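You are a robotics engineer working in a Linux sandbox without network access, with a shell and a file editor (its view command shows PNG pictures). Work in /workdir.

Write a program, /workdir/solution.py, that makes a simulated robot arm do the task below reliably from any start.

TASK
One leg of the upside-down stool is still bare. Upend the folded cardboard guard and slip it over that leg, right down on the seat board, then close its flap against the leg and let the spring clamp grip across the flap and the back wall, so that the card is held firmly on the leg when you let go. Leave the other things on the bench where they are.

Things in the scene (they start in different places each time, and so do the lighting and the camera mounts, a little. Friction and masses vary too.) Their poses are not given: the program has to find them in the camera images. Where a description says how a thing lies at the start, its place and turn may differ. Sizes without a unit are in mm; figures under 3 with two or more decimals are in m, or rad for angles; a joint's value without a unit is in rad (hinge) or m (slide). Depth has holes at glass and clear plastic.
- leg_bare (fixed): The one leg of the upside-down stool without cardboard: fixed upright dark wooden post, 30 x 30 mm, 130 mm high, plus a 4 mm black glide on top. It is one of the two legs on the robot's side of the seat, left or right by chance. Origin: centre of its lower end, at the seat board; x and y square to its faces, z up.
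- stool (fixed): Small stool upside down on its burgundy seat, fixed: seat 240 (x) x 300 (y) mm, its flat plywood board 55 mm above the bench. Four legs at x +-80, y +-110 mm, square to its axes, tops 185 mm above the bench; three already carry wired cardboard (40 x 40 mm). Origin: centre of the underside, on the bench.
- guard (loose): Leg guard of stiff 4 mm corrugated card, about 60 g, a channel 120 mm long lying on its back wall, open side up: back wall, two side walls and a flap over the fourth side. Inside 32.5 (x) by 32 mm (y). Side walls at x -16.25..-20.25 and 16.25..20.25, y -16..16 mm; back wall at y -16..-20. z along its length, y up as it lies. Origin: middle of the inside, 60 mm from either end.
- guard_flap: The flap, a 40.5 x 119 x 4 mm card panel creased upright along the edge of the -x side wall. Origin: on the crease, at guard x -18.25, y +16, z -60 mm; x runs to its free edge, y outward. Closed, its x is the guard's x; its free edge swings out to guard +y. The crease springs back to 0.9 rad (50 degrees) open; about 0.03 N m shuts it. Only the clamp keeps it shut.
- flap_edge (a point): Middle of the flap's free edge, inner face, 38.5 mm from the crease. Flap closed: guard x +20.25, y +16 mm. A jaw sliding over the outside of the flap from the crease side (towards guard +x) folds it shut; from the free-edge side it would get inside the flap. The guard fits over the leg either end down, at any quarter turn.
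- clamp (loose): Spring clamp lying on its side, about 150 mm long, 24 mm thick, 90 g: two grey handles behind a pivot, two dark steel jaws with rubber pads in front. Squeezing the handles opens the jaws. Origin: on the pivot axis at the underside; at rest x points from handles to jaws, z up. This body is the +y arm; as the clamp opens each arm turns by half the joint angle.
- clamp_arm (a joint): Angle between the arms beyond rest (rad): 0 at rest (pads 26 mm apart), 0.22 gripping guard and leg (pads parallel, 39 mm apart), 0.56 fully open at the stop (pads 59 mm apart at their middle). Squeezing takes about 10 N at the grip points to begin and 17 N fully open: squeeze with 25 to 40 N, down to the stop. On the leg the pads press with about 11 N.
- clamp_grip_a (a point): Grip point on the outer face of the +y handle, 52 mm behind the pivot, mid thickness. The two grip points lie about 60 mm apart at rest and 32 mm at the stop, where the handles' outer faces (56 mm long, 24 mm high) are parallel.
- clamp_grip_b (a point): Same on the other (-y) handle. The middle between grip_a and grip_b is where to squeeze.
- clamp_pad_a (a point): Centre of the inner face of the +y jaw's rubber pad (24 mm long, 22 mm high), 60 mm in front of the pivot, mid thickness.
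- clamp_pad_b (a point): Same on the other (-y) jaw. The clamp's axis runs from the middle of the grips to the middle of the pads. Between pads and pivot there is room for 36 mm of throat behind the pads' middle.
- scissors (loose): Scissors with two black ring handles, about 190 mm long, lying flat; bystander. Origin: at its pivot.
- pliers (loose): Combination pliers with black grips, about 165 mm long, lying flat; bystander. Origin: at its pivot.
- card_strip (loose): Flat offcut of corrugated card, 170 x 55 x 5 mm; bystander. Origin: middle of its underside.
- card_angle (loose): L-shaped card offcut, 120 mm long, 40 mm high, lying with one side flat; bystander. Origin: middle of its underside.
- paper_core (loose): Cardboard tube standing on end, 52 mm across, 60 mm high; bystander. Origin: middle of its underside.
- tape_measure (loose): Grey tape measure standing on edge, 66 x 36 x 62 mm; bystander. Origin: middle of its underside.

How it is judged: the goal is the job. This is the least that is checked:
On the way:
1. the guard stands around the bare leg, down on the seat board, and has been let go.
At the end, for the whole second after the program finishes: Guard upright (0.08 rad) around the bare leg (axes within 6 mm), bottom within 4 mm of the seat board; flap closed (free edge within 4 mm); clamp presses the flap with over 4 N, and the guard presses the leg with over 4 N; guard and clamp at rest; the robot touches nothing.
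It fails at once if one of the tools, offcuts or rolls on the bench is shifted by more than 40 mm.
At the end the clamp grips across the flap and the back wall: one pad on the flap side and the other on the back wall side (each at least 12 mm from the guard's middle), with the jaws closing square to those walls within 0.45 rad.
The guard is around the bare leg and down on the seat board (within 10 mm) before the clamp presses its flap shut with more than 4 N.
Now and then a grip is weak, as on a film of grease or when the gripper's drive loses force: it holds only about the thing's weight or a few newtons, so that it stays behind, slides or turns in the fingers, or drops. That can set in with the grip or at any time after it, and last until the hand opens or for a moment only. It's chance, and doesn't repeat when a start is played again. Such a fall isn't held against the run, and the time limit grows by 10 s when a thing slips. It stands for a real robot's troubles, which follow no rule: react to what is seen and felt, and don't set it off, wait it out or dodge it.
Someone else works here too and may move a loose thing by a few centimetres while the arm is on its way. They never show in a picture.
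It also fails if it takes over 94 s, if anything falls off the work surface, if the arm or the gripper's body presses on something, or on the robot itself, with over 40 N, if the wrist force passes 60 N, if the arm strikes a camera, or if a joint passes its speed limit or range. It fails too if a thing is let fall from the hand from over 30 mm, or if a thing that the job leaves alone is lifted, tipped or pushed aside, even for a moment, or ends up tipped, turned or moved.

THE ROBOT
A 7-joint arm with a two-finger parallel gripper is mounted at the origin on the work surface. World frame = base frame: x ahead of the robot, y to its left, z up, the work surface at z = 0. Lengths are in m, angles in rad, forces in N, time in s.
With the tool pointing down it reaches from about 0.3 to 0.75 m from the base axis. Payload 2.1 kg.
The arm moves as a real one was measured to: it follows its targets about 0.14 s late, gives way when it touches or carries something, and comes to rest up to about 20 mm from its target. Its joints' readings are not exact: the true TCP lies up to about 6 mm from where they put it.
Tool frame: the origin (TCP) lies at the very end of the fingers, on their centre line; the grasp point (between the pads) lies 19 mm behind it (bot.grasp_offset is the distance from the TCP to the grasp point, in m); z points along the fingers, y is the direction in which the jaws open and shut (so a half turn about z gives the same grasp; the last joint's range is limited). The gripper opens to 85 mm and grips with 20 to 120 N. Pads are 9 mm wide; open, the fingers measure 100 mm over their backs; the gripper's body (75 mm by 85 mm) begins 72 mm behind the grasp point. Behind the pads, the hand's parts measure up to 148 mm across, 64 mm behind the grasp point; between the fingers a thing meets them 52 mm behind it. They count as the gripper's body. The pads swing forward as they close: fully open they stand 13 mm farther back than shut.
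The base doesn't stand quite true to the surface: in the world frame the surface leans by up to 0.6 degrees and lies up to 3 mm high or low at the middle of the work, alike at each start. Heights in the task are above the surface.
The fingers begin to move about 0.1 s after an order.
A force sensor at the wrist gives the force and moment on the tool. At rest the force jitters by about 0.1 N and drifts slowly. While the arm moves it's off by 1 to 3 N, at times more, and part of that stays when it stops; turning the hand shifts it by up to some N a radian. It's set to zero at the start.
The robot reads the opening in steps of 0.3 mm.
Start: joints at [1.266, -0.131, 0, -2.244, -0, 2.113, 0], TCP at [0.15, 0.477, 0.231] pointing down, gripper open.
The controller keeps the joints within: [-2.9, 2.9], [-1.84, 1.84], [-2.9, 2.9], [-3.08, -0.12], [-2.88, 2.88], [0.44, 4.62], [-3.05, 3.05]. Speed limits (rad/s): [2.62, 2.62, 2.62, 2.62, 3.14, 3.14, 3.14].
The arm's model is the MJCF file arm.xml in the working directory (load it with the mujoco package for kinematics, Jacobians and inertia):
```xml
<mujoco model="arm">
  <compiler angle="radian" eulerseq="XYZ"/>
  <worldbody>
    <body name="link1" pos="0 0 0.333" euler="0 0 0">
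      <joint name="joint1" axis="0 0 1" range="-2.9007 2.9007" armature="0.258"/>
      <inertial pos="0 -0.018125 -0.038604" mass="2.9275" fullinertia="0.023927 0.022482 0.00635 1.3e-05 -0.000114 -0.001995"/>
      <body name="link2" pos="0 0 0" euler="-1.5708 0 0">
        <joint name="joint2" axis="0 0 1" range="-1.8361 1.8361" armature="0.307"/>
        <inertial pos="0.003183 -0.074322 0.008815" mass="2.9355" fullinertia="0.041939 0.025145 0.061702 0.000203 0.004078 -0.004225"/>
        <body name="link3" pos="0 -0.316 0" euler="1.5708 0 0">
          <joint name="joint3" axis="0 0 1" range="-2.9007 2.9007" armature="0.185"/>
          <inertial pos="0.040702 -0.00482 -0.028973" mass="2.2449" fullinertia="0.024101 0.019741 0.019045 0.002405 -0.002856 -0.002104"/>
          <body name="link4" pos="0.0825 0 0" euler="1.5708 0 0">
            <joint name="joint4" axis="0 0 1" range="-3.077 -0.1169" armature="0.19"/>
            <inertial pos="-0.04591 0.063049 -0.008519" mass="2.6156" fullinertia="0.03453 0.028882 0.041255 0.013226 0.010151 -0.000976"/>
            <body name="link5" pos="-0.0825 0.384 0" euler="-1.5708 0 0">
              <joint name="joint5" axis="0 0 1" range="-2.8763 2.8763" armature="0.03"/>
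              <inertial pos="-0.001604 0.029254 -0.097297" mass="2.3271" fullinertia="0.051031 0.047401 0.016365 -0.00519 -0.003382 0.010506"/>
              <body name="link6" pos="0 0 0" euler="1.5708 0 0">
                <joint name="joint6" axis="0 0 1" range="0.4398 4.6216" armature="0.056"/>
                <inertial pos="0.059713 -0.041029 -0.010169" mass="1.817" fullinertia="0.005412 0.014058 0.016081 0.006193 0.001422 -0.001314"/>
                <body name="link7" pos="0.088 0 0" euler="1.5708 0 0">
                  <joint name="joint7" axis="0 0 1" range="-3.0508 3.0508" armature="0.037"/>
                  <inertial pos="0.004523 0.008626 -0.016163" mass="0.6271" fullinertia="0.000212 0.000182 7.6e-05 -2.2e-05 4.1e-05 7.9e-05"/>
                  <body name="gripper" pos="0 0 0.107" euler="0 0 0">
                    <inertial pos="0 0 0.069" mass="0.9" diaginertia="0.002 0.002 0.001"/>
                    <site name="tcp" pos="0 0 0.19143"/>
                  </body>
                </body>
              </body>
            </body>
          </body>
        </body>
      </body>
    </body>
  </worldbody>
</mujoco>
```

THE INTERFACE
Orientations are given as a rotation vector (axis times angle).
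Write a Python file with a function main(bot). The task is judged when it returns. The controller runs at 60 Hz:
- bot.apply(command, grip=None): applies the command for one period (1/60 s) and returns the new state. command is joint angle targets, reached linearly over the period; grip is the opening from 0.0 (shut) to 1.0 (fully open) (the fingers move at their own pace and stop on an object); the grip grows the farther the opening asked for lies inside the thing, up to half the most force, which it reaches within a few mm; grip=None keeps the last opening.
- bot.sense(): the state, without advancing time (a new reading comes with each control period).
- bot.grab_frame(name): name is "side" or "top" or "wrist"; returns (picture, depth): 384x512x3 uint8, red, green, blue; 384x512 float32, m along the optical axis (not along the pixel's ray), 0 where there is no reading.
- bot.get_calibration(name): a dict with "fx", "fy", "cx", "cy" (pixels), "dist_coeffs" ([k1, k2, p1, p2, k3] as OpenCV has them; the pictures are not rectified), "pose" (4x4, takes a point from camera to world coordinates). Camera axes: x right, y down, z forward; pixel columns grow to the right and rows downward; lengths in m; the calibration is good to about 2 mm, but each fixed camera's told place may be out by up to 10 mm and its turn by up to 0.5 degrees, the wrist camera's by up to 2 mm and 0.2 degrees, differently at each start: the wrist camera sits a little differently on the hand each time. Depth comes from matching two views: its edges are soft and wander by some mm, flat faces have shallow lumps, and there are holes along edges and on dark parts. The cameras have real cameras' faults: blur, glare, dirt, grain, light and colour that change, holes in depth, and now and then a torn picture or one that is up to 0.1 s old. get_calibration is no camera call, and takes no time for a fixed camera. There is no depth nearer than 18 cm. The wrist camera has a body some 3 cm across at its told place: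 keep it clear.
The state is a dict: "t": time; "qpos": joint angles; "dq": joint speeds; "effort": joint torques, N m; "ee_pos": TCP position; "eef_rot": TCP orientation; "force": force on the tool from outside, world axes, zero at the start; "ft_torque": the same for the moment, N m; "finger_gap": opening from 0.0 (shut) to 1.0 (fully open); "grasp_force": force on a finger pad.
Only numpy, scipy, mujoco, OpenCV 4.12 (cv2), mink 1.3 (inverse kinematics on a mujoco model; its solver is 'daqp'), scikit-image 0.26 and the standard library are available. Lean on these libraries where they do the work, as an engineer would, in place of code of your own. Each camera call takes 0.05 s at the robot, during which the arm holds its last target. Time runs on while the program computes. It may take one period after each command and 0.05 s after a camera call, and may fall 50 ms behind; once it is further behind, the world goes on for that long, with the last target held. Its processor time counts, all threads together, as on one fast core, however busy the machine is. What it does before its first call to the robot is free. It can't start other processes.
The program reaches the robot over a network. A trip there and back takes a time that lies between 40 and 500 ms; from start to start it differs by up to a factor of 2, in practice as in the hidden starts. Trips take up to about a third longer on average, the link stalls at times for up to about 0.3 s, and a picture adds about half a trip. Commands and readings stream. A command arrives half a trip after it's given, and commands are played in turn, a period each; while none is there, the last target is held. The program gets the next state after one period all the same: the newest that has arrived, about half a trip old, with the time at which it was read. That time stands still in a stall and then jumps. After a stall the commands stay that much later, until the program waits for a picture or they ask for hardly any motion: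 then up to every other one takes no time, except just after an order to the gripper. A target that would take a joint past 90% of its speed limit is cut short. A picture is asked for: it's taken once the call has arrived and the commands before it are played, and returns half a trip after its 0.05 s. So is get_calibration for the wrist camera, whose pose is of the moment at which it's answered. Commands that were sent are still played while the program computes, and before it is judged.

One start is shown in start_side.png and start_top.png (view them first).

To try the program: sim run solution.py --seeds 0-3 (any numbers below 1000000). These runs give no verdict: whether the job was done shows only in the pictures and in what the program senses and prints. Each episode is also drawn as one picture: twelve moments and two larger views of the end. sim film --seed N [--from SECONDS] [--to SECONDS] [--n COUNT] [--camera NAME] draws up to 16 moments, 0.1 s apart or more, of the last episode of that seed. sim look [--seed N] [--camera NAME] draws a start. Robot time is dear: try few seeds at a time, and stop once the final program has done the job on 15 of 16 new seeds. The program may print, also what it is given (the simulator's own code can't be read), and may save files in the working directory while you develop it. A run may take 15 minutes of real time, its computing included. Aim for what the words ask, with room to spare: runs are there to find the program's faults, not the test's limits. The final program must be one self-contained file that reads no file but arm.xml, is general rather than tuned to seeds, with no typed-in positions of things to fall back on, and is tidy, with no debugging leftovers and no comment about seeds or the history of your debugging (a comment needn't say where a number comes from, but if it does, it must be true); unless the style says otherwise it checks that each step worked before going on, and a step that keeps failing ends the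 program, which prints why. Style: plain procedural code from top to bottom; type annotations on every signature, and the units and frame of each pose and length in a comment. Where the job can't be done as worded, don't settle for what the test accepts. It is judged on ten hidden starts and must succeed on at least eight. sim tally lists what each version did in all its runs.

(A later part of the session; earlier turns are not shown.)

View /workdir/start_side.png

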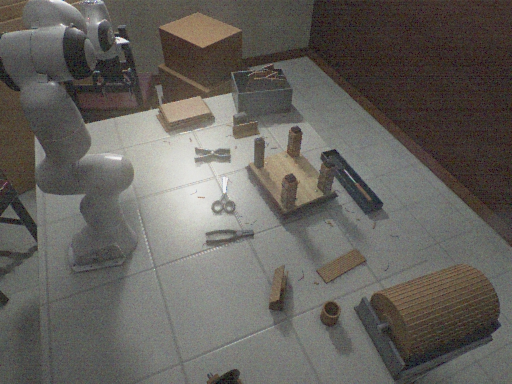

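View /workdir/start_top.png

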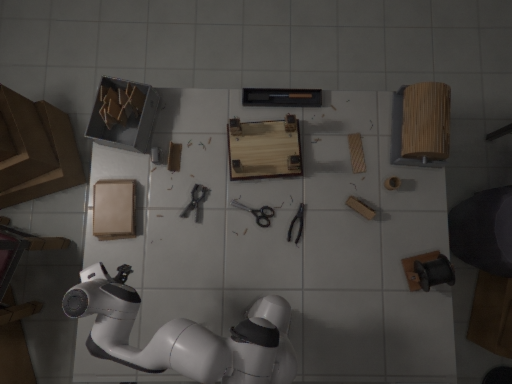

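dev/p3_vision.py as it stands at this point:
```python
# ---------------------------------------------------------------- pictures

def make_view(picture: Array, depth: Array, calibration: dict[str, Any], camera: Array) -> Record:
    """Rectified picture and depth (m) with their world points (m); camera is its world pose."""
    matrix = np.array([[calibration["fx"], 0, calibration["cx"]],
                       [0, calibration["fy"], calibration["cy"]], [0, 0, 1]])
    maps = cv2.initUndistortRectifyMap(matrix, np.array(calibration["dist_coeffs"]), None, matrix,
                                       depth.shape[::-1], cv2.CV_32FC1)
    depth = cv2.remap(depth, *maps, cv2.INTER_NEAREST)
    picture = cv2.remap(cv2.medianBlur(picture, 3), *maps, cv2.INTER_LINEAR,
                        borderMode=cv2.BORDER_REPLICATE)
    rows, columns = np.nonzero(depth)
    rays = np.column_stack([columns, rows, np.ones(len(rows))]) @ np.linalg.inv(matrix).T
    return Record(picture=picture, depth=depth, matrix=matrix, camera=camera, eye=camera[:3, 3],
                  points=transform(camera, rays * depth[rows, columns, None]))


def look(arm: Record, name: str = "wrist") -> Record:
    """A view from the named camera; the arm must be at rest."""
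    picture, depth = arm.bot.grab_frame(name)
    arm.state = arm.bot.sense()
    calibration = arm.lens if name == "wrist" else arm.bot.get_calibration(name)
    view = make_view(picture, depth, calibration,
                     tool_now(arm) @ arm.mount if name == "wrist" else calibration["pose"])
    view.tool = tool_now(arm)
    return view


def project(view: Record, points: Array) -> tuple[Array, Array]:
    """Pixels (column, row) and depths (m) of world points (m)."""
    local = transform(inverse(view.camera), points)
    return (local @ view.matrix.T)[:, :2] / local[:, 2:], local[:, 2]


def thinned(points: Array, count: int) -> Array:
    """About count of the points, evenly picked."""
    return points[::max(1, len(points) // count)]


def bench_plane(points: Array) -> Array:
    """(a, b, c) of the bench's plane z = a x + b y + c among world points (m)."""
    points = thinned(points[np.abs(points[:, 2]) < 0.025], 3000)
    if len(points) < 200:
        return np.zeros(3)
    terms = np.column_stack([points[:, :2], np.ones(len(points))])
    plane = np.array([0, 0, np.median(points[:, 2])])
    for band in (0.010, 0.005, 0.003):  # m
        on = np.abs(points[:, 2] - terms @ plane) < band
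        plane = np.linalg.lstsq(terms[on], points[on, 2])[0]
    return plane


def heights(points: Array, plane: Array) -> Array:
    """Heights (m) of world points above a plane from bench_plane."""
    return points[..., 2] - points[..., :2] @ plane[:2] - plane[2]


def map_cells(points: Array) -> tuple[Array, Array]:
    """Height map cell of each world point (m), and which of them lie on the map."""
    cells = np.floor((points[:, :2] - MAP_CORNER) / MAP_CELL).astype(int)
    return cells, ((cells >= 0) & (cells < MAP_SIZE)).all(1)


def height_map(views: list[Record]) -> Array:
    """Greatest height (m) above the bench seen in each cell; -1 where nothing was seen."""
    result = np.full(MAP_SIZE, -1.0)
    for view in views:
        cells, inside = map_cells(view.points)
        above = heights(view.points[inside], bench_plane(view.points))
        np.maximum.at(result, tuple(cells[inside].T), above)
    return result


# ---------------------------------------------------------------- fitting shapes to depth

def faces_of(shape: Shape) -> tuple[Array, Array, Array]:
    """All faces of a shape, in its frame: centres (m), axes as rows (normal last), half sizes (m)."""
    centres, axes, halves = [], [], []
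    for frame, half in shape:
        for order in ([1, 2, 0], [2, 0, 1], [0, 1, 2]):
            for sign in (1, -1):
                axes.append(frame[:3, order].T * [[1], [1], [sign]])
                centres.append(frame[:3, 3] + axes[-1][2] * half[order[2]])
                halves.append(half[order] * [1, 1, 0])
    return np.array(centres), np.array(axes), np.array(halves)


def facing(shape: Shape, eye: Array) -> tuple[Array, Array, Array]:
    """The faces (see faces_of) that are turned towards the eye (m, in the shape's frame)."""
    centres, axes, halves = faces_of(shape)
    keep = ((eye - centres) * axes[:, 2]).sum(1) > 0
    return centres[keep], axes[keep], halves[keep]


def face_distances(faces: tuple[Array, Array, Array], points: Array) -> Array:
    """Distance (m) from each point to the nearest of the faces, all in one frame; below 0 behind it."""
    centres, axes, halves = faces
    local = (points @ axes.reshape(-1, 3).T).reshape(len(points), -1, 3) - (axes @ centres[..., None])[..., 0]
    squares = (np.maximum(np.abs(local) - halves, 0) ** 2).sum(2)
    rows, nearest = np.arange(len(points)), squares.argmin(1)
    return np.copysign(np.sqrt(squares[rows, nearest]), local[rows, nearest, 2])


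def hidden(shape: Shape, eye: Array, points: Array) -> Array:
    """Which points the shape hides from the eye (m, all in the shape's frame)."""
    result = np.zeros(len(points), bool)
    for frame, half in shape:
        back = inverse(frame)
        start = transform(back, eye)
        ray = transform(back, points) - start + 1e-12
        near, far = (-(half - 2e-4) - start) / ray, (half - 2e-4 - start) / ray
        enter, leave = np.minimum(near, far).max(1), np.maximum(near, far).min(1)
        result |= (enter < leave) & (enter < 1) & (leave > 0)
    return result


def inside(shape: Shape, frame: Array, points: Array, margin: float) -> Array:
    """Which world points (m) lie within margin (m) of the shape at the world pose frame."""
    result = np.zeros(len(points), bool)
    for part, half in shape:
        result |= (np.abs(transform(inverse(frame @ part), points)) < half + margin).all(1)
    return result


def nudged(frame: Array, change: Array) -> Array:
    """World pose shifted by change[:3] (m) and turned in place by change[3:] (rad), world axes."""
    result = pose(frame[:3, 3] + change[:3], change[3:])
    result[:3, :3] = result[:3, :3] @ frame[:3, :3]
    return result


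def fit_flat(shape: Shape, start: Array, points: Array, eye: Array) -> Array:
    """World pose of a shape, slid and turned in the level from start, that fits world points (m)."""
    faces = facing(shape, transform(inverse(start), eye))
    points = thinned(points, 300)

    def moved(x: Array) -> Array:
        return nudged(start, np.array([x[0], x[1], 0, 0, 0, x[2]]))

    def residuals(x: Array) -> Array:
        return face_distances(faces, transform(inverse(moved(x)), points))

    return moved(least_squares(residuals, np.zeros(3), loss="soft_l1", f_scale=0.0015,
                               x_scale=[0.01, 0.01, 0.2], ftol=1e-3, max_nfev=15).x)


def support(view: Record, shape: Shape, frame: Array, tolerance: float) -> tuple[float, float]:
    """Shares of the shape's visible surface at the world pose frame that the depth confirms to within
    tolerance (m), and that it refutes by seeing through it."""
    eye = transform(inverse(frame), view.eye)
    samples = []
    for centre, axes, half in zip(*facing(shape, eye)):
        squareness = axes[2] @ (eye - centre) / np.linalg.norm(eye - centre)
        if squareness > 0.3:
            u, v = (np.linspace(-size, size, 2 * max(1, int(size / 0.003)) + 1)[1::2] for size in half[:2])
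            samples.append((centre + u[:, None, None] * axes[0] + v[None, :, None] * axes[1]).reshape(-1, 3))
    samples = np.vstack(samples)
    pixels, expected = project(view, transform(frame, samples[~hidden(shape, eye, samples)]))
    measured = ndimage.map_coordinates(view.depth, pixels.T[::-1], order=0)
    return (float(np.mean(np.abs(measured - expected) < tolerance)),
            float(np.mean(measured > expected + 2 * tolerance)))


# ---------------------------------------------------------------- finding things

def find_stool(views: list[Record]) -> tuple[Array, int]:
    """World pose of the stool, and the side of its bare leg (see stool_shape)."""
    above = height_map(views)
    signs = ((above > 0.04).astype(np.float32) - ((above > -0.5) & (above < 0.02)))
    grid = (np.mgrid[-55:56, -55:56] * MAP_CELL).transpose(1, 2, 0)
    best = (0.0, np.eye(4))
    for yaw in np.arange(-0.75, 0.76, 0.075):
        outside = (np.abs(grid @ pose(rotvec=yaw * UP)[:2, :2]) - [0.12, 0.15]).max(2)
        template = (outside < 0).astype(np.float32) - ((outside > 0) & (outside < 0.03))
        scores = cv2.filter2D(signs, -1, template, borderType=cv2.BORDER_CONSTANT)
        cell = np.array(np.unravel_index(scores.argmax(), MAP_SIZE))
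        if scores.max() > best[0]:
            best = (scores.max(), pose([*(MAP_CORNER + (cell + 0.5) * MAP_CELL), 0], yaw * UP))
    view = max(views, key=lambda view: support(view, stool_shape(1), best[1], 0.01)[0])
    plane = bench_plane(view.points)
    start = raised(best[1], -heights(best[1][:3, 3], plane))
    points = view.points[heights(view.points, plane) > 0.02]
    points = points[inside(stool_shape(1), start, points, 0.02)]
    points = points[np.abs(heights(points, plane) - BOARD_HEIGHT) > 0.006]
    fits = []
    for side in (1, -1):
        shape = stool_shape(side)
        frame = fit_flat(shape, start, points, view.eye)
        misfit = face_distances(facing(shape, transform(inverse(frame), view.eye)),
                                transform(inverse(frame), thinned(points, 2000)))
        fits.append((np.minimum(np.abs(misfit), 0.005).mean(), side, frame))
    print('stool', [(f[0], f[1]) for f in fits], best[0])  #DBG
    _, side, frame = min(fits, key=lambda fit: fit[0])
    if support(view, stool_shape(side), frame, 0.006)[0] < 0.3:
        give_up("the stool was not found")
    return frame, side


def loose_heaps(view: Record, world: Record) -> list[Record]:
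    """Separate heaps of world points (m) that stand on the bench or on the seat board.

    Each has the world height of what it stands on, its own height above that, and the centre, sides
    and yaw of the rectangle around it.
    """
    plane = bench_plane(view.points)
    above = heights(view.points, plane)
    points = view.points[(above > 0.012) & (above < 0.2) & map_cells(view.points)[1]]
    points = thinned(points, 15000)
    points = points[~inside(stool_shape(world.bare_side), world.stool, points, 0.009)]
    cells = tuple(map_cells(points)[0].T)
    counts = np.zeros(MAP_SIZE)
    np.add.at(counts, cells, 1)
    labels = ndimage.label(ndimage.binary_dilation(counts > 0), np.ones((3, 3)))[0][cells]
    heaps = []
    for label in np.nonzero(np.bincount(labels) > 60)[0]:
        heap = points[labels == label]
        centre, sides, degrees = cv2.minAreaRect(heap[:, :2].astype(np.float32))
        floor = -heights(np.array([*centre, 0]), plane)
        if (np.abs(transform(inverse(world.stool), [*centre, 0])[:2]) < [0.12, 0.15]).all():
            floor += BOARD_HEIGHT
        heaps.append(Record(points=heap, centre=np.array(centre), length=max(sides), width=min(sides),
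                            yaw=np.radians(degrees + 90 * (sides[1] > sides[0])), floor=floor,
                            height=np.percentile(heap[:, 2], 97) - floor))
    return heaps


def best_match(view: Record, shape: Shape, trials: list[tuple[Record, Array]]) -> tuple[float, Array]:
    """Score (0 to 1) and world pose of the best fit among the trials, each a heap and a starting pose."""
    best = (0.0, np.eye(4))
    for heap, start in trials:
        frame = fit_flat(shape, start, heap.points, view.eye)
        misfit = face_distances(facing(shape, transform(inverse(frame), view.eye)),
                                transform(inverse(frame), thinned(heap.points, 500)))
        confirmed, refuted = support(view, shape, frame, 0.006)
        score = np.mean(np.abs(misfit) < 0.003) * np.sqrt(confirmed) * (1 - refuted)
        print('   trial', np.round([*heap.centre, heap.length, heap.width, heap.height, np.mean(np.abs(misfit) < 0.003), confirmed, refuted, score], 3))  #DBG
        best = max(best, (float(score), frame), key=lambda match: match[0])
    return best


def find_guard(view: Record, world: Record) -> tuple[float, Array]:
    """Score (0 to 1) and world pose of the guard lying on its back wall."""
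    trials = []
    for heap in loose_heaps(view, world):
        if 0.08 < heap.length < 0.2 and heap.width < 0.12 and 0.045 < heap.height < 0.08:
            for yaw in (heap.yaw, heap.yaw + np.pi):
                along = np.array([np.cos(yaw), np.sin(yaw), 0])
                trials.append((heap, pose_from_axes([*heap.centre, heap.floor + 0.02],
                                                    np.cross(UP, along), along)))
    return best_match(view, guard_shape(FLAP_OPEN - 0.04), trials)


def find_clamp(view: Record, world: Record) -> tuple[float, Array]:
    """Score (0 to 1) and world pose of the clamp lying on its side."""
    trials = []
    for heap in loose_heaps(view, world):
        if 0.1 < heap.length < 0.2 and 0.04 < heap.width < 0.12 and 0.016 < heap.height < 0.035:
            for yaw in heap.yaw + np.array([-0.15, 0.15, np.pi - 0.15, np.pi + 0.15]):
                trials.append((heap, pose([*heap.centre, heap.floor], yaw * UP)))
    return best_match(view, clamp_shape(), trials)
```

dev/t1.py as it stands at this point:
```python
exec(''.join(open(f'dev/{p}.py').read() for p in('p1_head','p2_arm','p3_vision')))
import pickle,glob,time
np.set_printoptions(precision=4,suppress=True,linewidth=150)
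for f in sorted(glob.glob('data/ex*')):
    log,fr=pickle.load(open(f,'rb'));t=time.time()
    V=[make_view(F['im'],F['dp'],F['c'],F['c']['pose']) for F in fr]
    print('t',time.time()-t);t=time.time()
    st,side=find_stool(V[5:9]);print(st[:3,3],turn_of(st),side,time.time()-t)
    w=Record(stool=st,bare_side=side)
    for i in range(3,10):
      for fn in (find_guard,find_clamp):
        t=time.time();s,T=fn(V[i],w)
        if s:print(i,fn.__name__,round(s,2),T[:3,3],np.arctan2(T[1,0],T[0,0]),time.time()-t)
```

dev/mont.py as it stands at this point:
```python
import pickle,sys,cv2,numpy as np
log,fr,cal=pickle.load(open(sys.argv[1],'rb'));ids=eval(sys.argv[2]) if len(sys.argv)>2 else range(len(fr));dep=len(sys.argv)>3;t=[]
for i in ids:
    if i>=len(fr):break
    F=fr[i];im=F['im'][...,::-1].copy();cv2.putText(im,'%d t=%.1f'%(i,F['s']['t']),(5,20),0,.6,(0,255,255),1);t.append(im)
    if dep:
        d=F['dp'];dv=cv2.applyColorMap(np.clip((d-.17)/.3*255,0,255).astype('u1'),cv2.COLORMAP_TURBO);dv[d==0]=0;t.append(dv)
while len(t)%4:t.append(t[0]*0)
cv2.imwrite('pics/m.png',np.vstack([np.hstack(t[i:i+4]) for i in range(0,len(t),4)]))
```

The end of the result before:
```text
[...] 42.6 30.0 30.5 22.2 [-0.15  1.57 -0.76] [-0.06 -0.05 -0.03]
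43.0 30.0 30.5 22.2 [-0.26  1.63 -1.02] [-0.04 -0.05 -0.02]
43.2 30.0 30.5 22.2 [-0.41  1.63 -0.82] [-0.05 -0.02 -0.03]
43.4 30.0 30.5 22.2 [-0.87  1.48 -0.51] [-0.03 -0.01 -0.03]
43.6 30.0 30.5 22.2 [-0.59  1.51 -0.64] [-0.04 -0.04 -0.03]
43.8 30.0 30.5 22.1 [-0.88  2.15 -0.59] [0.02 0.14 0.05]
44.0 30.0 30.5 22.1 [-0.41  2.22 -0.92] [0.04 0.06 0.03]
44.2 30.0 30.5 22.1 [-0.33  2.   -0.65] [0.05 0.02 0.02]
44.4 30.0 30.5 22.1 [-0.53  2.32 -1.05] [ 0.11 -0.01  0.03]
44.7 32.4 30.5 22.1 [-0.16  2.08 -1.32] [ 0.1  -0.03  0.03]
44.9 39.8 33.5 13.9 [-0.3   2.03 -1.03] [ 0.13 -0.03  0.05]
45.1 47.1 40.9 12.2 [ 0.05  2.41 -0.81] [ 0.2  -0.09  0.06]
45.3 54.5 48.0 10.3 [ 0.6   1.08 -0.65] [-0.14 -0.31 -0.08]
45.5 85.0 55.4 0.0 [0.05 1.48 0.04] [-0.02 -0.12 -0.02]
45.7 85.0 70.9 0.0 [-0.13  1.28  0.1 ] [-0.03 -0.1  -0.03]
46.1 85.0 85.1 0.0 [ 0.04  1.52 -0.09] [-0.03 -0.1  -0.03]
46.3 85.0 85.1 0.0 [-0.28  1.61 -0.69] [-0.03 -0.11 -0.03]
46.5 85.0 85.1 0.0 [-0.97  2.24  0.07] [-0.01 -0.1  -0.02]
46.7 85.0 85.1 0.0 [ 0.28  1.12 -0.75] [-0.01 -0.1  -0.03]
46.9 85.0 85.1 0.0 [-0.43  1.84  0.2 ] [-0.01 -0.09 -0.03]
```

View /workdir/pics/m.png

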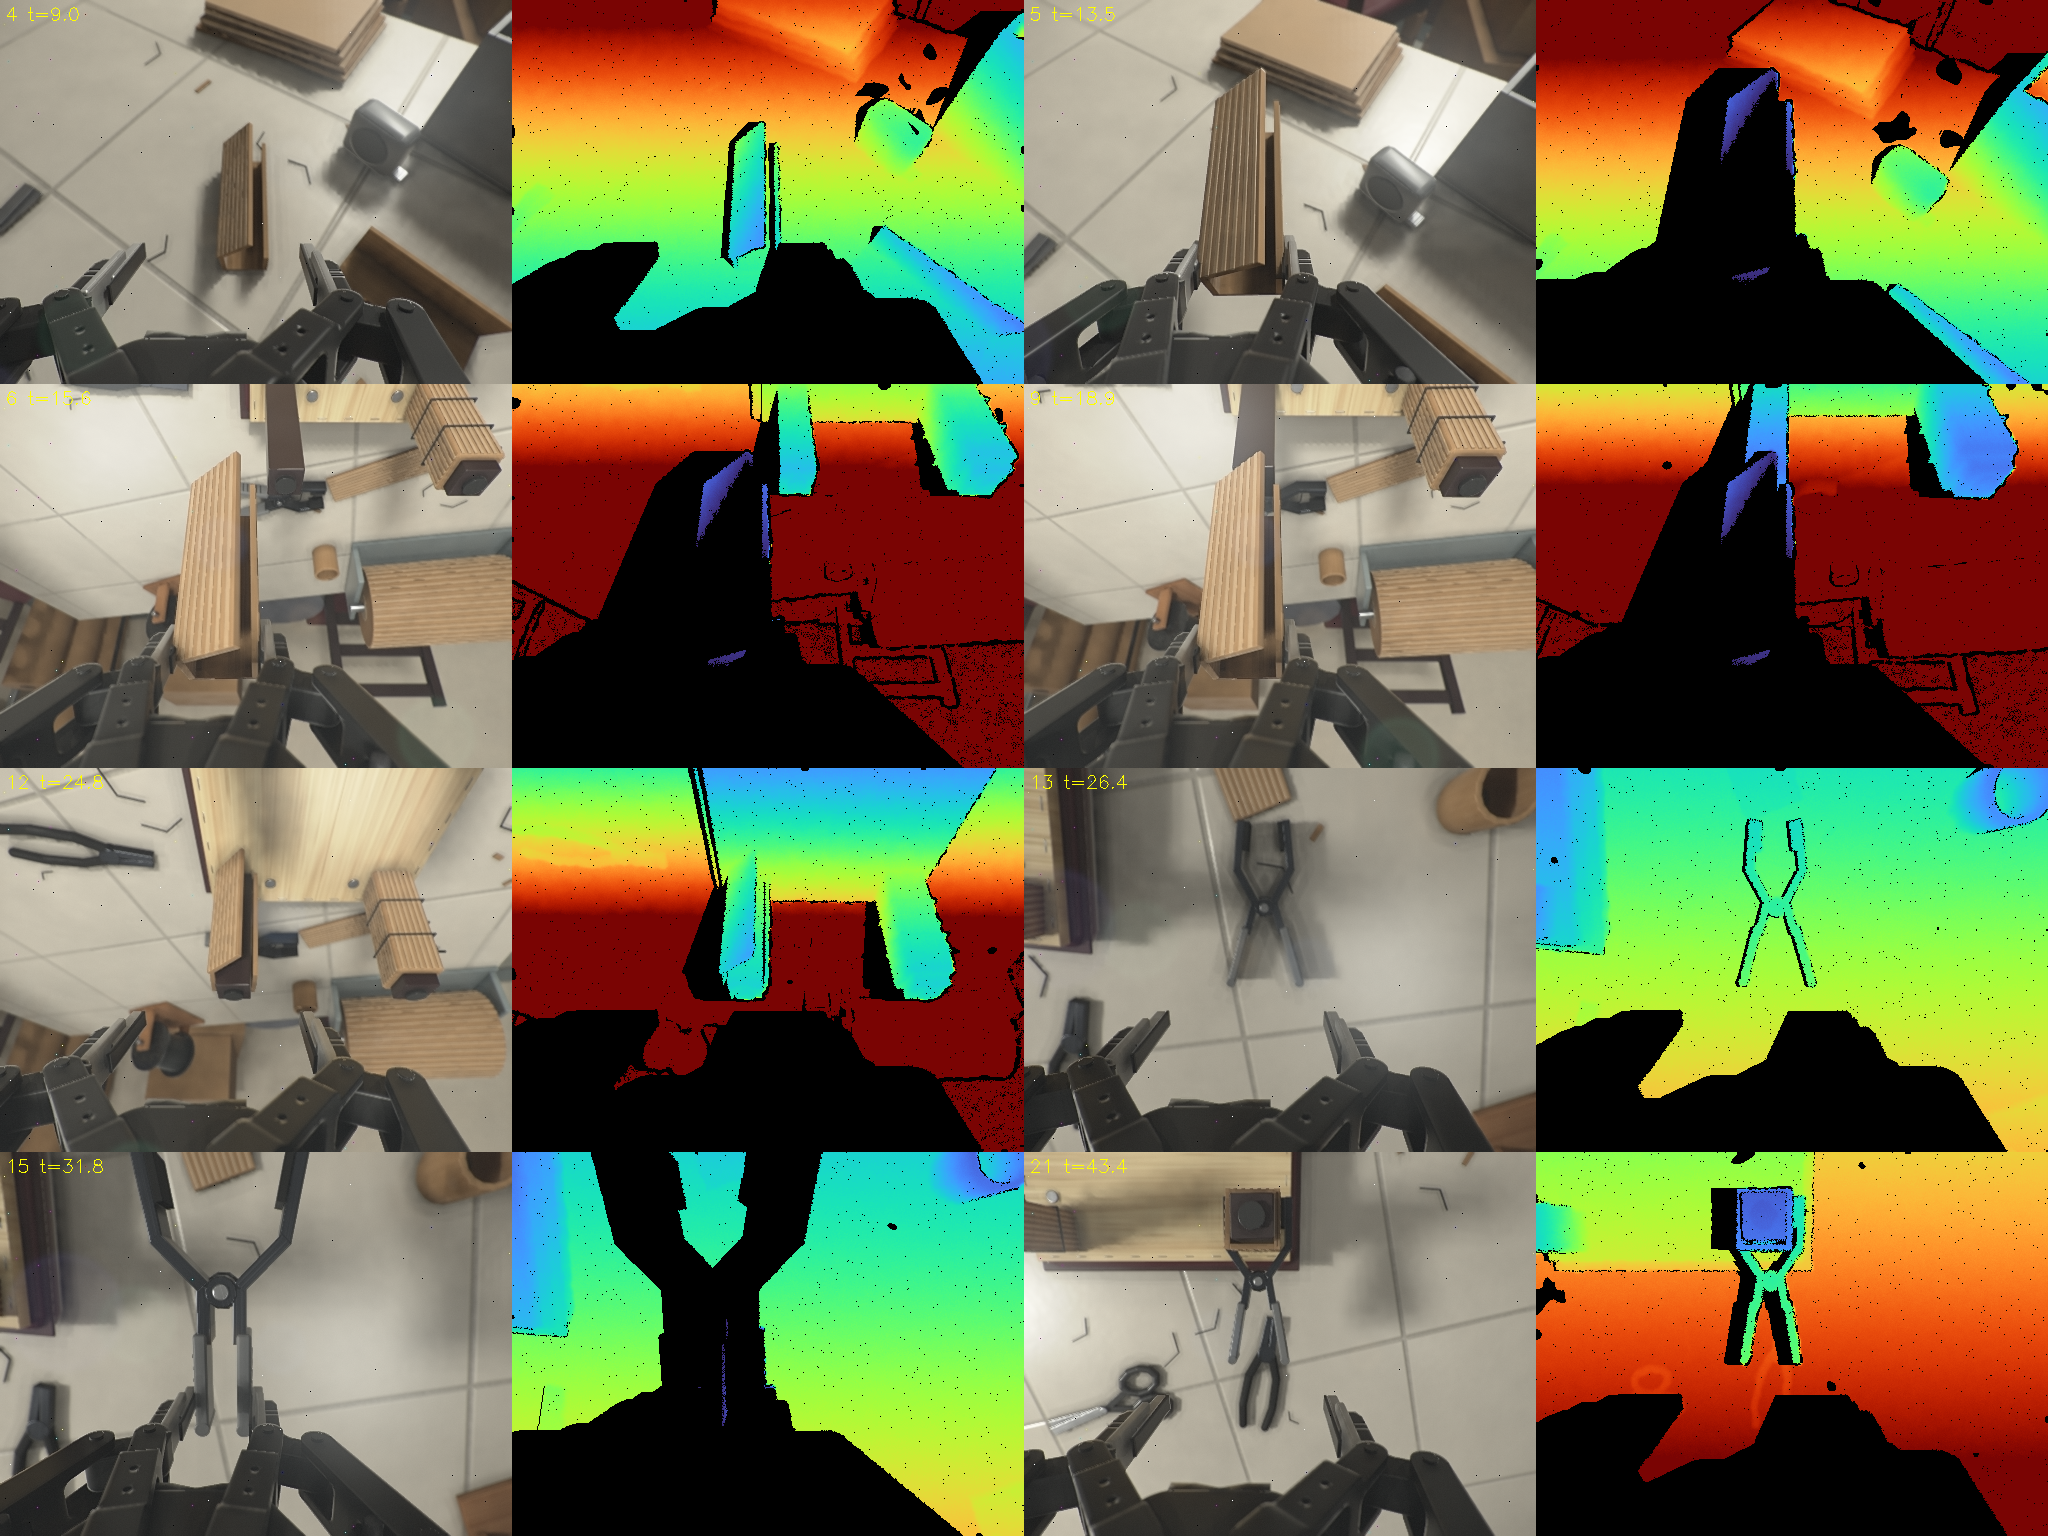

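```bash
cd /workdir; cat > dev/p3b_edges.py <<'E'
# ---------------------------------------------------------------- fitting shapes to edges and depth

def outline(shape: Shape, eye: Array) -> tuple[Array, Array]:
    """Points (m) on the shape's visible silhouette edges and the edges' directions, in its frame."""
    points, directions, owners = [], [], []
    for index, (frame, half) in enumerate(shape):
        local_eye = transform(inverse(frame), eye)
        for a, b, c in ((0, 1, 2), (1, 2, 0), (2, 0, 1)):
            count = max(2, int(min(half[c] / 0.001, 4 + half[c] / 0.003)))
            for sign_a, sign_b in ((1, 1), (1, -1), (-1, 1), (-1, -1)):
                if (sign_a * local_eye[a] > half[a]) != (sign_b * local_eye[b] > half[b]):
                    edge = np.zeros((count, 3))
                    edge[:, a], edge[:, b] = sign_a * half[a], sign_b * half[b]
                    edge[:, c] = np.linspace(-half[c], half[c], count + 2)[1:-1]
                    points.append(transform(frame, edge))
                    directions.append(np.tile(frame[:3, c], (count, 1)))
                    owners.append(np.full(count, index))
    points, directions, owners = np.vstack(points), np.vstack(directions), np.concatenate(owners)
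    keep = ~hidden(shape, eye, points)
    for index, part in enumerate(shape):
        keep &= (owners == index) | ~inside([part], np.eye(4), points, 0.0005)
    return points[keep], directions[keep]


def match_edges(view: Record, shape: Shape, frame: Array, reach: int) -> tuple[Array, Array, Array, Array]:
    """Look for the outline of the shape at the world pose frame, up to reach pixels to either side.

    Returns the outline's points (m, shape's frame), its normals in the picture, the pixels of the
    edges found, and their contrast (grey levels a pixel).
    """
    points, directions = outline(shape, transform(inverse(frame), view.eye))
    pixels = project(view, transform(frame, points))[0]
    along = project(view, transform(frame, points + 0.001 * directions))[0] - pixels
    along /= np.linalg.norm(along, axis=1, keepdims=True)
    normals = along[:, ::-1] * [1, -1]
    keep = ((pixels > 4) & (pixels < np.array(view.depth.shape[::-1]) - 5)).all(1)
    points, pixels, along, normals = points[keep], pixels[keep], along[keep], normals[keep]
    if not len(points):
        return points, normals, pixels, np.zeros(0)
    steps = np.arange(-reach - 0.5, reach + 0.6, 0.25)
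    profiles = sum(cv2.remap(view.picture, (pixels[:, None] + steps[:, None] * normals[:, None]
                                            + side * along[:, None]).astype(np.float32), None,
                             cv2.INTER_CUBIC, borderMode=cv2.BORDER_REPLICATE).astype(float)
                   for side in (-1.5, 0, 1.5)) / 3
    contrast = np.linalg.norm(profiles[:, 4:] - profiles[:, :-4], axis=2) / np.sqrt(3)
    steps = steps[2:-2]
    peaks = contrast * (contrast == ndimage.maximum_filter1d(contrast, 7, axis=1))
    peaks[:, [0, -1]] = 0
    best = (peaks * np.exp(-(steps / reach) ** 2)).argmax(1)
    return points, normals, pixels + steps[best, None] * normals, peaks[np.arange(len(best)), best]


def refine(view: Record, shape_of: Callable[[float], Shape], start: Array, pivot: Any, doubt: Any,
           angle: float = 0.0) -> tuple[Array, float, float]:
    """Fit a thing to the edges and the depth in a view, from the world pose start.

    shape_of gives the thing's shape for its joint angle (rad). doubt says how far off the start may
    be: three shifts (m) and three turns about pivot (m), all in the thing's frame, then the angle.
    Returns the world pose, the angle, and the share of the outline that lies on an edge.
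    """
    doubt = np.array(doubt)
    nearby = view.points[np.linalg.norm(view.points - start[:3, 3], axis=1) < 0.17]

    def placed(x: Array) -> tuple[Array, float]:
        change = x * doubt
        return start @ pose(change[:3] + pivot, change[3:6]) @ pose(np.negative(pivot)), angle + change[6]

    x = np.zeros(7)
    for reach in (12, 8, 5, 3, 2):  # pixels
        frame, bend = placed(x)
        shape, bent = shape_of(bend), shape_of(bend + 0.01)
        eye = transform(inverse(frame), view.eye)
        points, normals, found, contrast = match_edges(view, shape, frame, reach)
        swing = np.zeros_like(points)  # how the points move with the angle, m/rad
        for part, (other, _) in zip(shape, bent):
            mine = inside([part], np.eye(4), points, 1e-5)
            swing[mine] = (transform(other @ inverse(part[0]), points[mine]) - points[mine]) / 0.01
        faces = facing(shape, eye)
        face_swing = [(b - a) / 0.01 for a, b in zip(faces_of(shape), faces_of(bent))]
        turned = ((eye - faces_of(shape)[0]) * faces_of(shape)[1][:, 2]).sum(1) > 0
        cloud = thinned(nearby[inside(shape, frame, nearby, 0.001 * reach + 0.001)], 250)
        weights = np.clip((contrast - 2) / 6, 0, 1)

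        def residuals(x: Array) -> Array:
            trial, trial_bend = placed(x)
            more = trial_bend - bend
            pixels = project(view, transform(trial, points + more * swing))[0]
            edges = ((pixels - found) * normals).sum(1) / (0.3 * reach)
            depths = face_distances(tuple(f + more * s[turned] for f, s in zip(faces, face_swing)),
                                    transform(inverse(trial), cloud)) / (0.0005 + 0.0003 * reach)
            return np.r_[weights * np.arcsinh(edges), 0.6 * np.arcsinh(depths), x]

        x = least_squares(residuals, x, loss="soft_l1", f_scale=1.0, ftol=1e-3, max_nfev=5).x
    frame, bend = placed(x)
    contrast = match_edges(view, shape_of(bend), frame, 2)[3]
    return frame, bend, float(np.mean(contrast > 4)) if len(contrast) else 0.0


E
python - <<'E'
import re
s=open('/workdir/dev/p3_vision.py').read()
s=s.replace("cv2.remap(cv2.medianBlur(picture, 3), *maps, cv2.INTER_LINEAR,","cv2.remap(picture.astype(np.float32), *maps, cv2.INTER_LINEAR,")
s=s.replace("local = (points @ axes.reshape(-1, 3).T).reshape(len(points), -1, 3) - (axes @ centres[..., None])[..., 0]","local = (points @ axes.reshape(-1, 3).T).reshape(len(points), len(axes), 3)\n    local -= (axes @ centres[..., None])[..., 0]")
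open('/workdir/dev/p3_vision.py','w').write(s)
E
cat > dev/lib.py <<'E'
import pickle,glob,time,sys
def load(f):
    log,fr,cal=pickle.load(open(f,'rb'));mount=inverse(tool_pose(cal['wrist_s']['qpos']))@cal['wrist']['pose'];V=[]
    for F in fr:
        T=tool_pose(F['s']['qpos']);v=make_view(F['im'],F['dp'],cal[F['n']],T@mount if F['n']=='wrist' else cal[F['n']]['pose']);v.tool=T;v.t=F['s']['t'];V.append(v)
    return V
def draw(v,items,crop=(130,0,386,320),k=3):
    x0,y0,x1,y1=crop;im=cv2.resize(v.picture[y0:y1,x0:x1,::-1].clip(0,255).astype('u1'),None,fx=k,fy=k,interpolation=cv2.INTER_CUBIC)
    for shape,T,col in items:
        p,_=outline(shape,transform(inverse(T),v.eye))
        for u in project(v,transform(T,p))[0]: cv2.circle(im,tuple(np.round(((u-[x0,y0]+.5)*k-.5)*8).astype(int).tolist()),10,col,-1,cv2.LINE_AA,3)
    return im
np.set_printoptions(precision=2,suppress=True,linewidth=170)
def six(T):return np.r_[T[:3,3],turn_of(T)]*1000
E
cat > dev/t2.py <<'E'
exec(''.join(open(f'dev/{p}.py').read() for p in('p1_head','p2_arm','p3_vision','p3b_edges','p4_v1','lib')))
ims=[]
for f in ('data/r0000.pkl','data/r0001.pkl'):
    V=load(f);st,side=find_stool(V[1:4]);leg0=st@pose((-.08,.11*side,BOARD_HEIGHT));g=guard_grasp(np.pi/4)
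    for i in (5,6,7,8,9,10,11):
        v=V[i];t=time.time();S=v.tool@inverse(g)
        G,a,sc=refine(v,guard_shape,S,(0,.004,.042),[.002,.005,.005,.1,.003,.003,.05],FLAP_OPEN)
        print(i,'guard',six(pose((0,0,.06))@inverse(S)@G@pose((0,0,-.06))),round(a,3),round(sc,2),round(time.time()-t,2))
        if i in(6,7,8):
            L,_,sc=refine(v,lambda a:leg_shape(),leg0,(0,0,.13),[.005,.005,.003,.005,.005,.005,1]);print('    leg',six(pose((0,0,-.13))@inverse(leg0)@L@pose((0,0,.13))),sc)
        if i==6: ims.append(draw(v,[(guard_shape(a),G,(0,255,0)),(leg_shape(),L,(0,255,255))]))
    g=pose_from_axes(CLAMP_GRIP - [0,0,.008], np.array([-1., 0, 0]), -UP)
    for i in(15,16,17,18):
        v=V[i];t=time.time();S=v.tool@inverse(g)
        G,a,sc=refine(v,clamp_shape,S,CLAMP_GRIP,[.005,.002,.003,.003,.1,.01,.01],CLAMP_OPEN)
        print(i,'clamp',six(inverse(S)@G),round(a,3),round(sc,2),round(time.time()-t,2))
        if i==15 and f[-5]=='1': ims.append(draw(v,[(clamp_shape(a),G,(0,255,0))],crop=(100,0,356,320)))
cv2.imwrite('pics/m.png',np.hstack(ims))
E
export OMP_NUM_THREADS=1 OPENBLAS_NUM_THREADS=1; python dev/t2.py
```

View /workdir/pics/m.png

```text
stool [(np.float64(0.0027327981584897272), 1), (np.float64(0.002279421171455834), -1)] 5262.0
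5 guard [ -1.86  -3.14  -0.92 -21.91  17.22   0.93] 0.821 0.91 0.23
6 guard [-1.75 -0.72 -0.45  4.58 15.99 -0.97] 0.69 0.98 0.23
    leg [-1.62 -2.95 -0.31 -2.64 -2.88 24.34] 0.8732394366197183
7 guard [-1.71 -0.69 -0.4   4.04 15.9  -0.51] 0.691 0.98 0.23
    leg [-1.59 -2.88 -0.38 -3.61 -2.53 26.29] 0.8450704225352113
8 guard [-1.77 -1.98 -0.7  -6.2  15.78  0.41] 0.784 0.94 0.23
    leg [-1.19 -3.16  2.08 -4.47 -7.83 -0.47] 0.9069767441860465
9 guard [-1.79 -2.02 -0.67 -7.12 16.38  0.56] 0.784 0.94 0.23
10 guard [-1.75 -1.68 -0.55  4.54 15.97  2.15] 0.781 0.91 0.24
11 guard [-2.12 -1.01 -0.99 11.89 16.76 -6.58] 0.694 0.86 0.27
15 clamp [-0.43 -0.72 -7.01  0.19 66.17 -5.62] 0.537 0.58 0.47
16 clamp [-0.57 -0.8  -7.34  1.38 71.59 -7.01] 0.539 0.63 0.37
17 clamp [-0.33 -0.73 -9.4  -0.73 11.19 -8.73] 0.539 0.61 0.56
18 clamp [ -3.99  -0.08 -11.03   1.48  44.46   0.2 ] 0.542 0.58 0.55
stool [(np.float64(0.0027340431569768584), 1), (np.float64(0.0021590845432415714), -1)] 5099.0
5 guard [ -1.25  -1.01   0.41 -13.07  -3.52   0.83] 0.779 0.9 0.23
6 guard [ -1.05  -0.9    0.28 -20.13  -5.81   1.07] 0.797 0.89 0.23
    leg [-4.78 -0.19 -0.86 -4.56 -0.12 18.62] 1.0
7 guard [ -1.06  -0.93   0.18 -18.92  -6.13   1.28] 0.795 0.89 0.22
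    leg [-4.81 -0.14 -0.86 -6.36 -0.84 18.82] 1.0
8 guard [-1.13  0.64  0.55  4.14 -3.43 -0.74] 0.696 0.93 0.23
    leg [ -3.74  -0.62   1.5   -6.5    9.68 -19.76] 0.8488372093023255
9 guard [-1.1   0.73  0.5   4.13 -3.8  -1.07] 0.697 0.96 0.24
10 guard [-1.09  0.66  0.65  2.82 -3.09 -1.07] 0.702 0.94 0.23
11 guard [-1.51 -0.1   0.52 12.45 -0.59  2.62] 0.8 0.82 0.25
15 clamp [  3.75   0.41  -5.69   5.19 -23.17 -22.75] 0.534 0.73 0.53
16 clamp [  1.36   0.51  -6.86   0.47 -17.65 -21.18] 0.532 0.65 0.37
17 clamp [ -0.15   0.48  -6.26   1.23  39.3  -16.58] 0.539 0.57 0.53
18 clamp [ -0.45   0.74  -5.96   1.68   4.71 -13.99] 0.536 0.51 0.54
```

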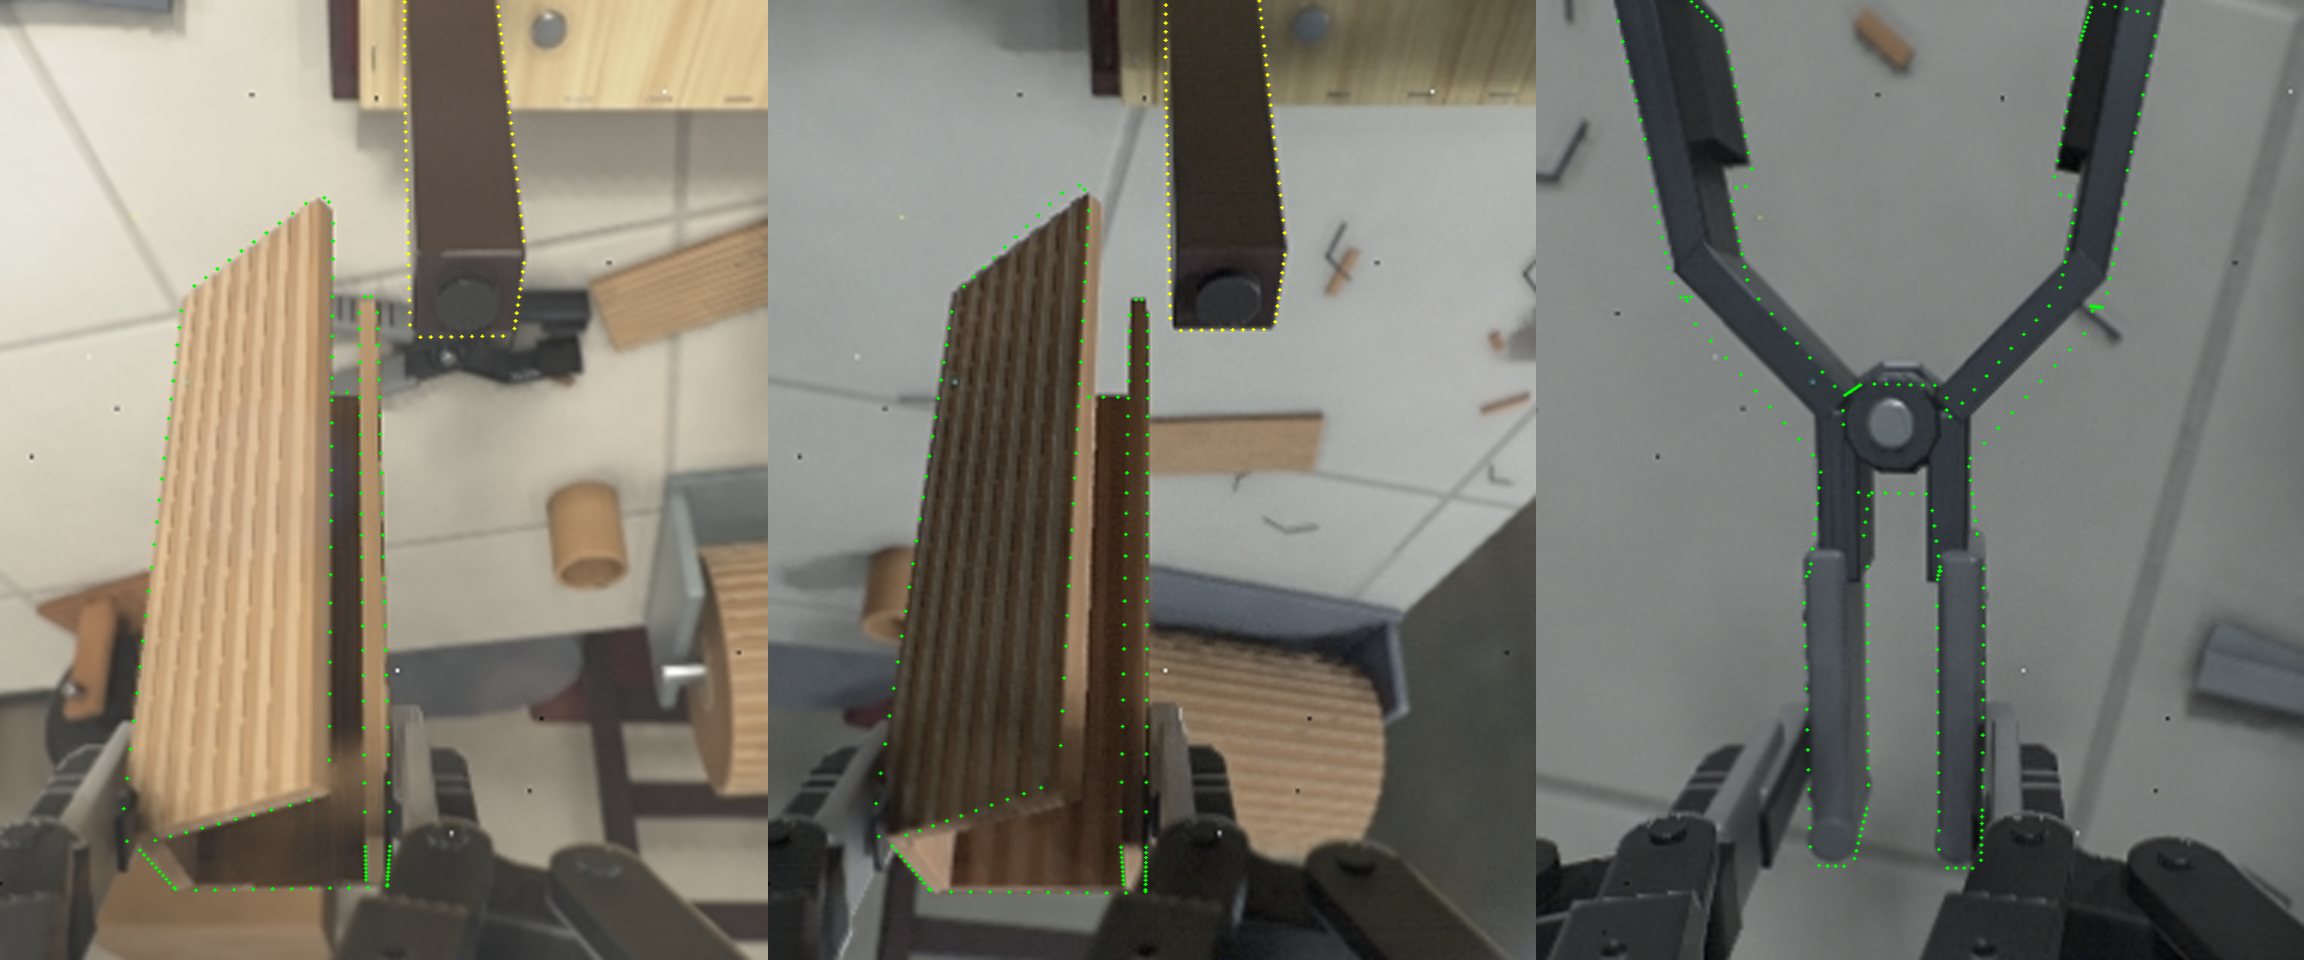

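```bash
cd /workdir; cat > dev/t3.py <<'E'
exec(''.join(open(f'dev/{p}.py').read() for p in('p1_head','p2_arm','p3_vision','p3b_edges','p4_v1','lib')))
V=load('data/r0001.pkl');st,side=find_stool(V[1:4]);w=Record(stool=st,bare_side=side)
s,C=find_clamp(V[13],w);ims=[]
for i,T in((13,C),(15,V[15].tool@inverse(V[14].tool)@C)):
    g=np.mgrid[:900,:600];P=np.stack([.09-g[0]*.0002,.06-g[1]*.0002,np.full((900,600),.024)],-1).reshape(-1,3)
    uv=project(V[i],transform(T,P))[0].reshape(900,600,2).astype('f4');im=(cv2.remap(V[i].picture,uv,None,cv2.INTER_CUBIC)[...,::-1]*2).clip(0,255).astype('u1').copy()
    for k in range(0,900,50):im[k,::4]=(0,0,255)
    for k in range(0,600,50):im[::4,k]=(0,0,255)
    for f,h in clamp_shape(0 if i==13 else .56):
        c=transform(f,np.array([[1,1,1],[1,-1,1],[-1,-1,1],[-1,1,1]])*h);cv2.polylines(im,[np.c_[(.06-c[:,1])/.0002,(.09-c[:,0])/.0002].astype('i4')],True,(0,255,0))
    ims.append(im)
    print(six(inverse(V[14].tool)@C))
cv2.imwrite('pics/m.png',np.hstack(ims))
s,G=find_guard(V[4],w)
for a in(.7,.8,.9): T,b,sc=refine(V[4],guard_shape,G,(0,0,0),[.003,.002,.003,.005,.02,.005,.05],a);print(six(inverse(G)@T),b,sc)
E
python dev/t3.py | grep -v trial
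```

View /workdir/pics/m.png

```text
stool [(np.float64(0.0027340431569768584), 1), (np.float64(0.0021590845432415714), -1)] 5099.0
[  -48.11    -0.6     10.6     -1.53 -3130.33    -3.  ]
[  -48.11    -0.6     10.6     -1.53 -3130.33    -3.  ]
[ 0.15  0.12  1.41 -9.15  2.98 -3.03] 0.8475404625289772 0.9447852760736196
[ 0.18  0.3   1.5  -8.88  2.99 -2.63] 0.8470219627360203 0.9447852760736196
[ 0.18  0.24  1.5  -8.71  2.7  -2.65] 0.8478817059449962 0.9447852760736196
```

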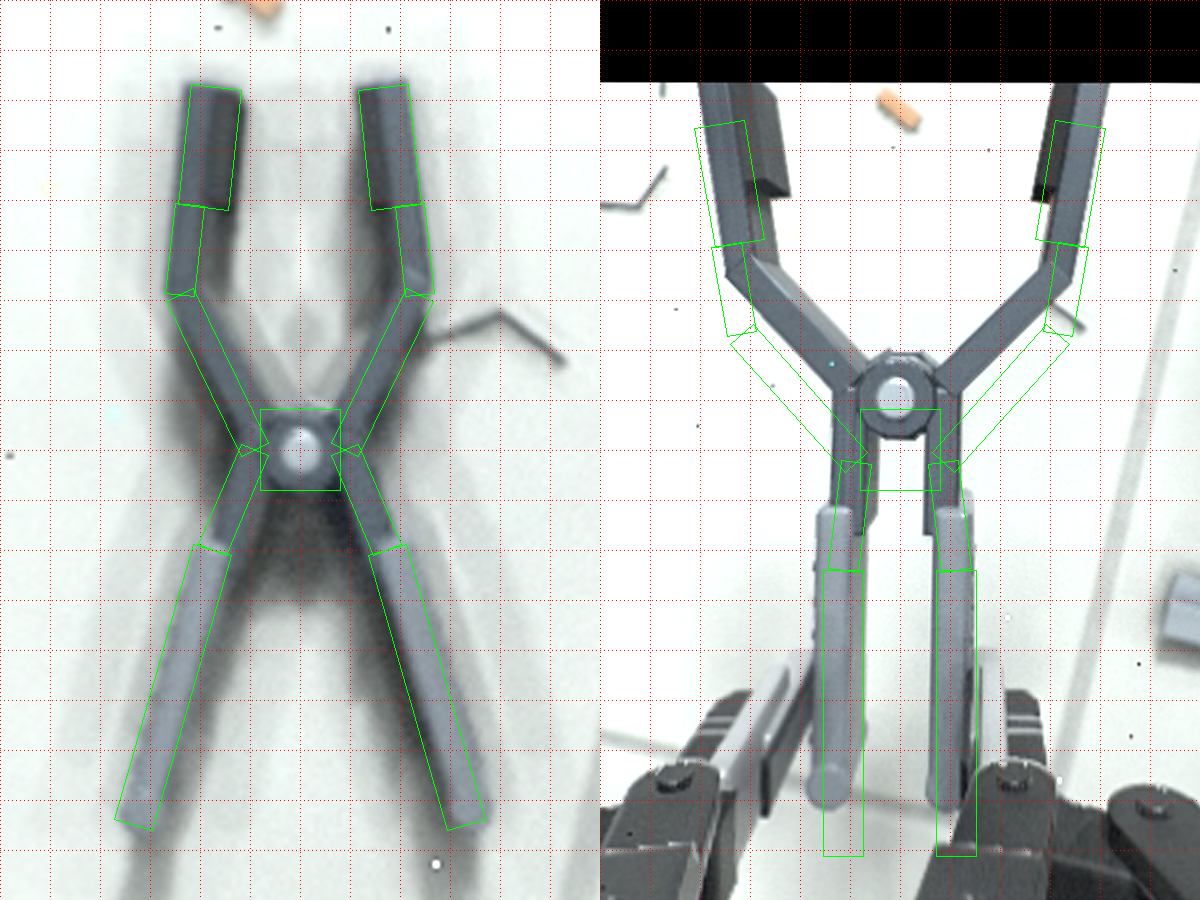

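```bash
cd /workdir; cat > dev/t4.py <<'E'
exec(''.join(open(f'dev/{p}.py').read() for p in('p1_head','p2_arm','p3_vision','p3b_edges','p4_v1','lib')))
o=[]
for f in('data/r0000.pkl','data/r0001.pkl'):
    V=load(f);r=[]
    for H in (height_map(V[1:4]),height_map(V[:1]),height_map([V[4]])):
        H=H[::-1,::-1];c=cv2.applyColorMap(np.clip((H+.01)/.2*255,0,255).astype('u1'),cv2.COLORMAP_TURBO);c[H<-.5]=0;r.append(c)
    o.append(np.hstack(r))
cv2.imwrite('pics/m.png',cv2.resize(np.vstack(o),None,fx=1.9,fy=1.9,interpolation=0))
E
python dev/t4.py
```

View /workdir/pics/m.png

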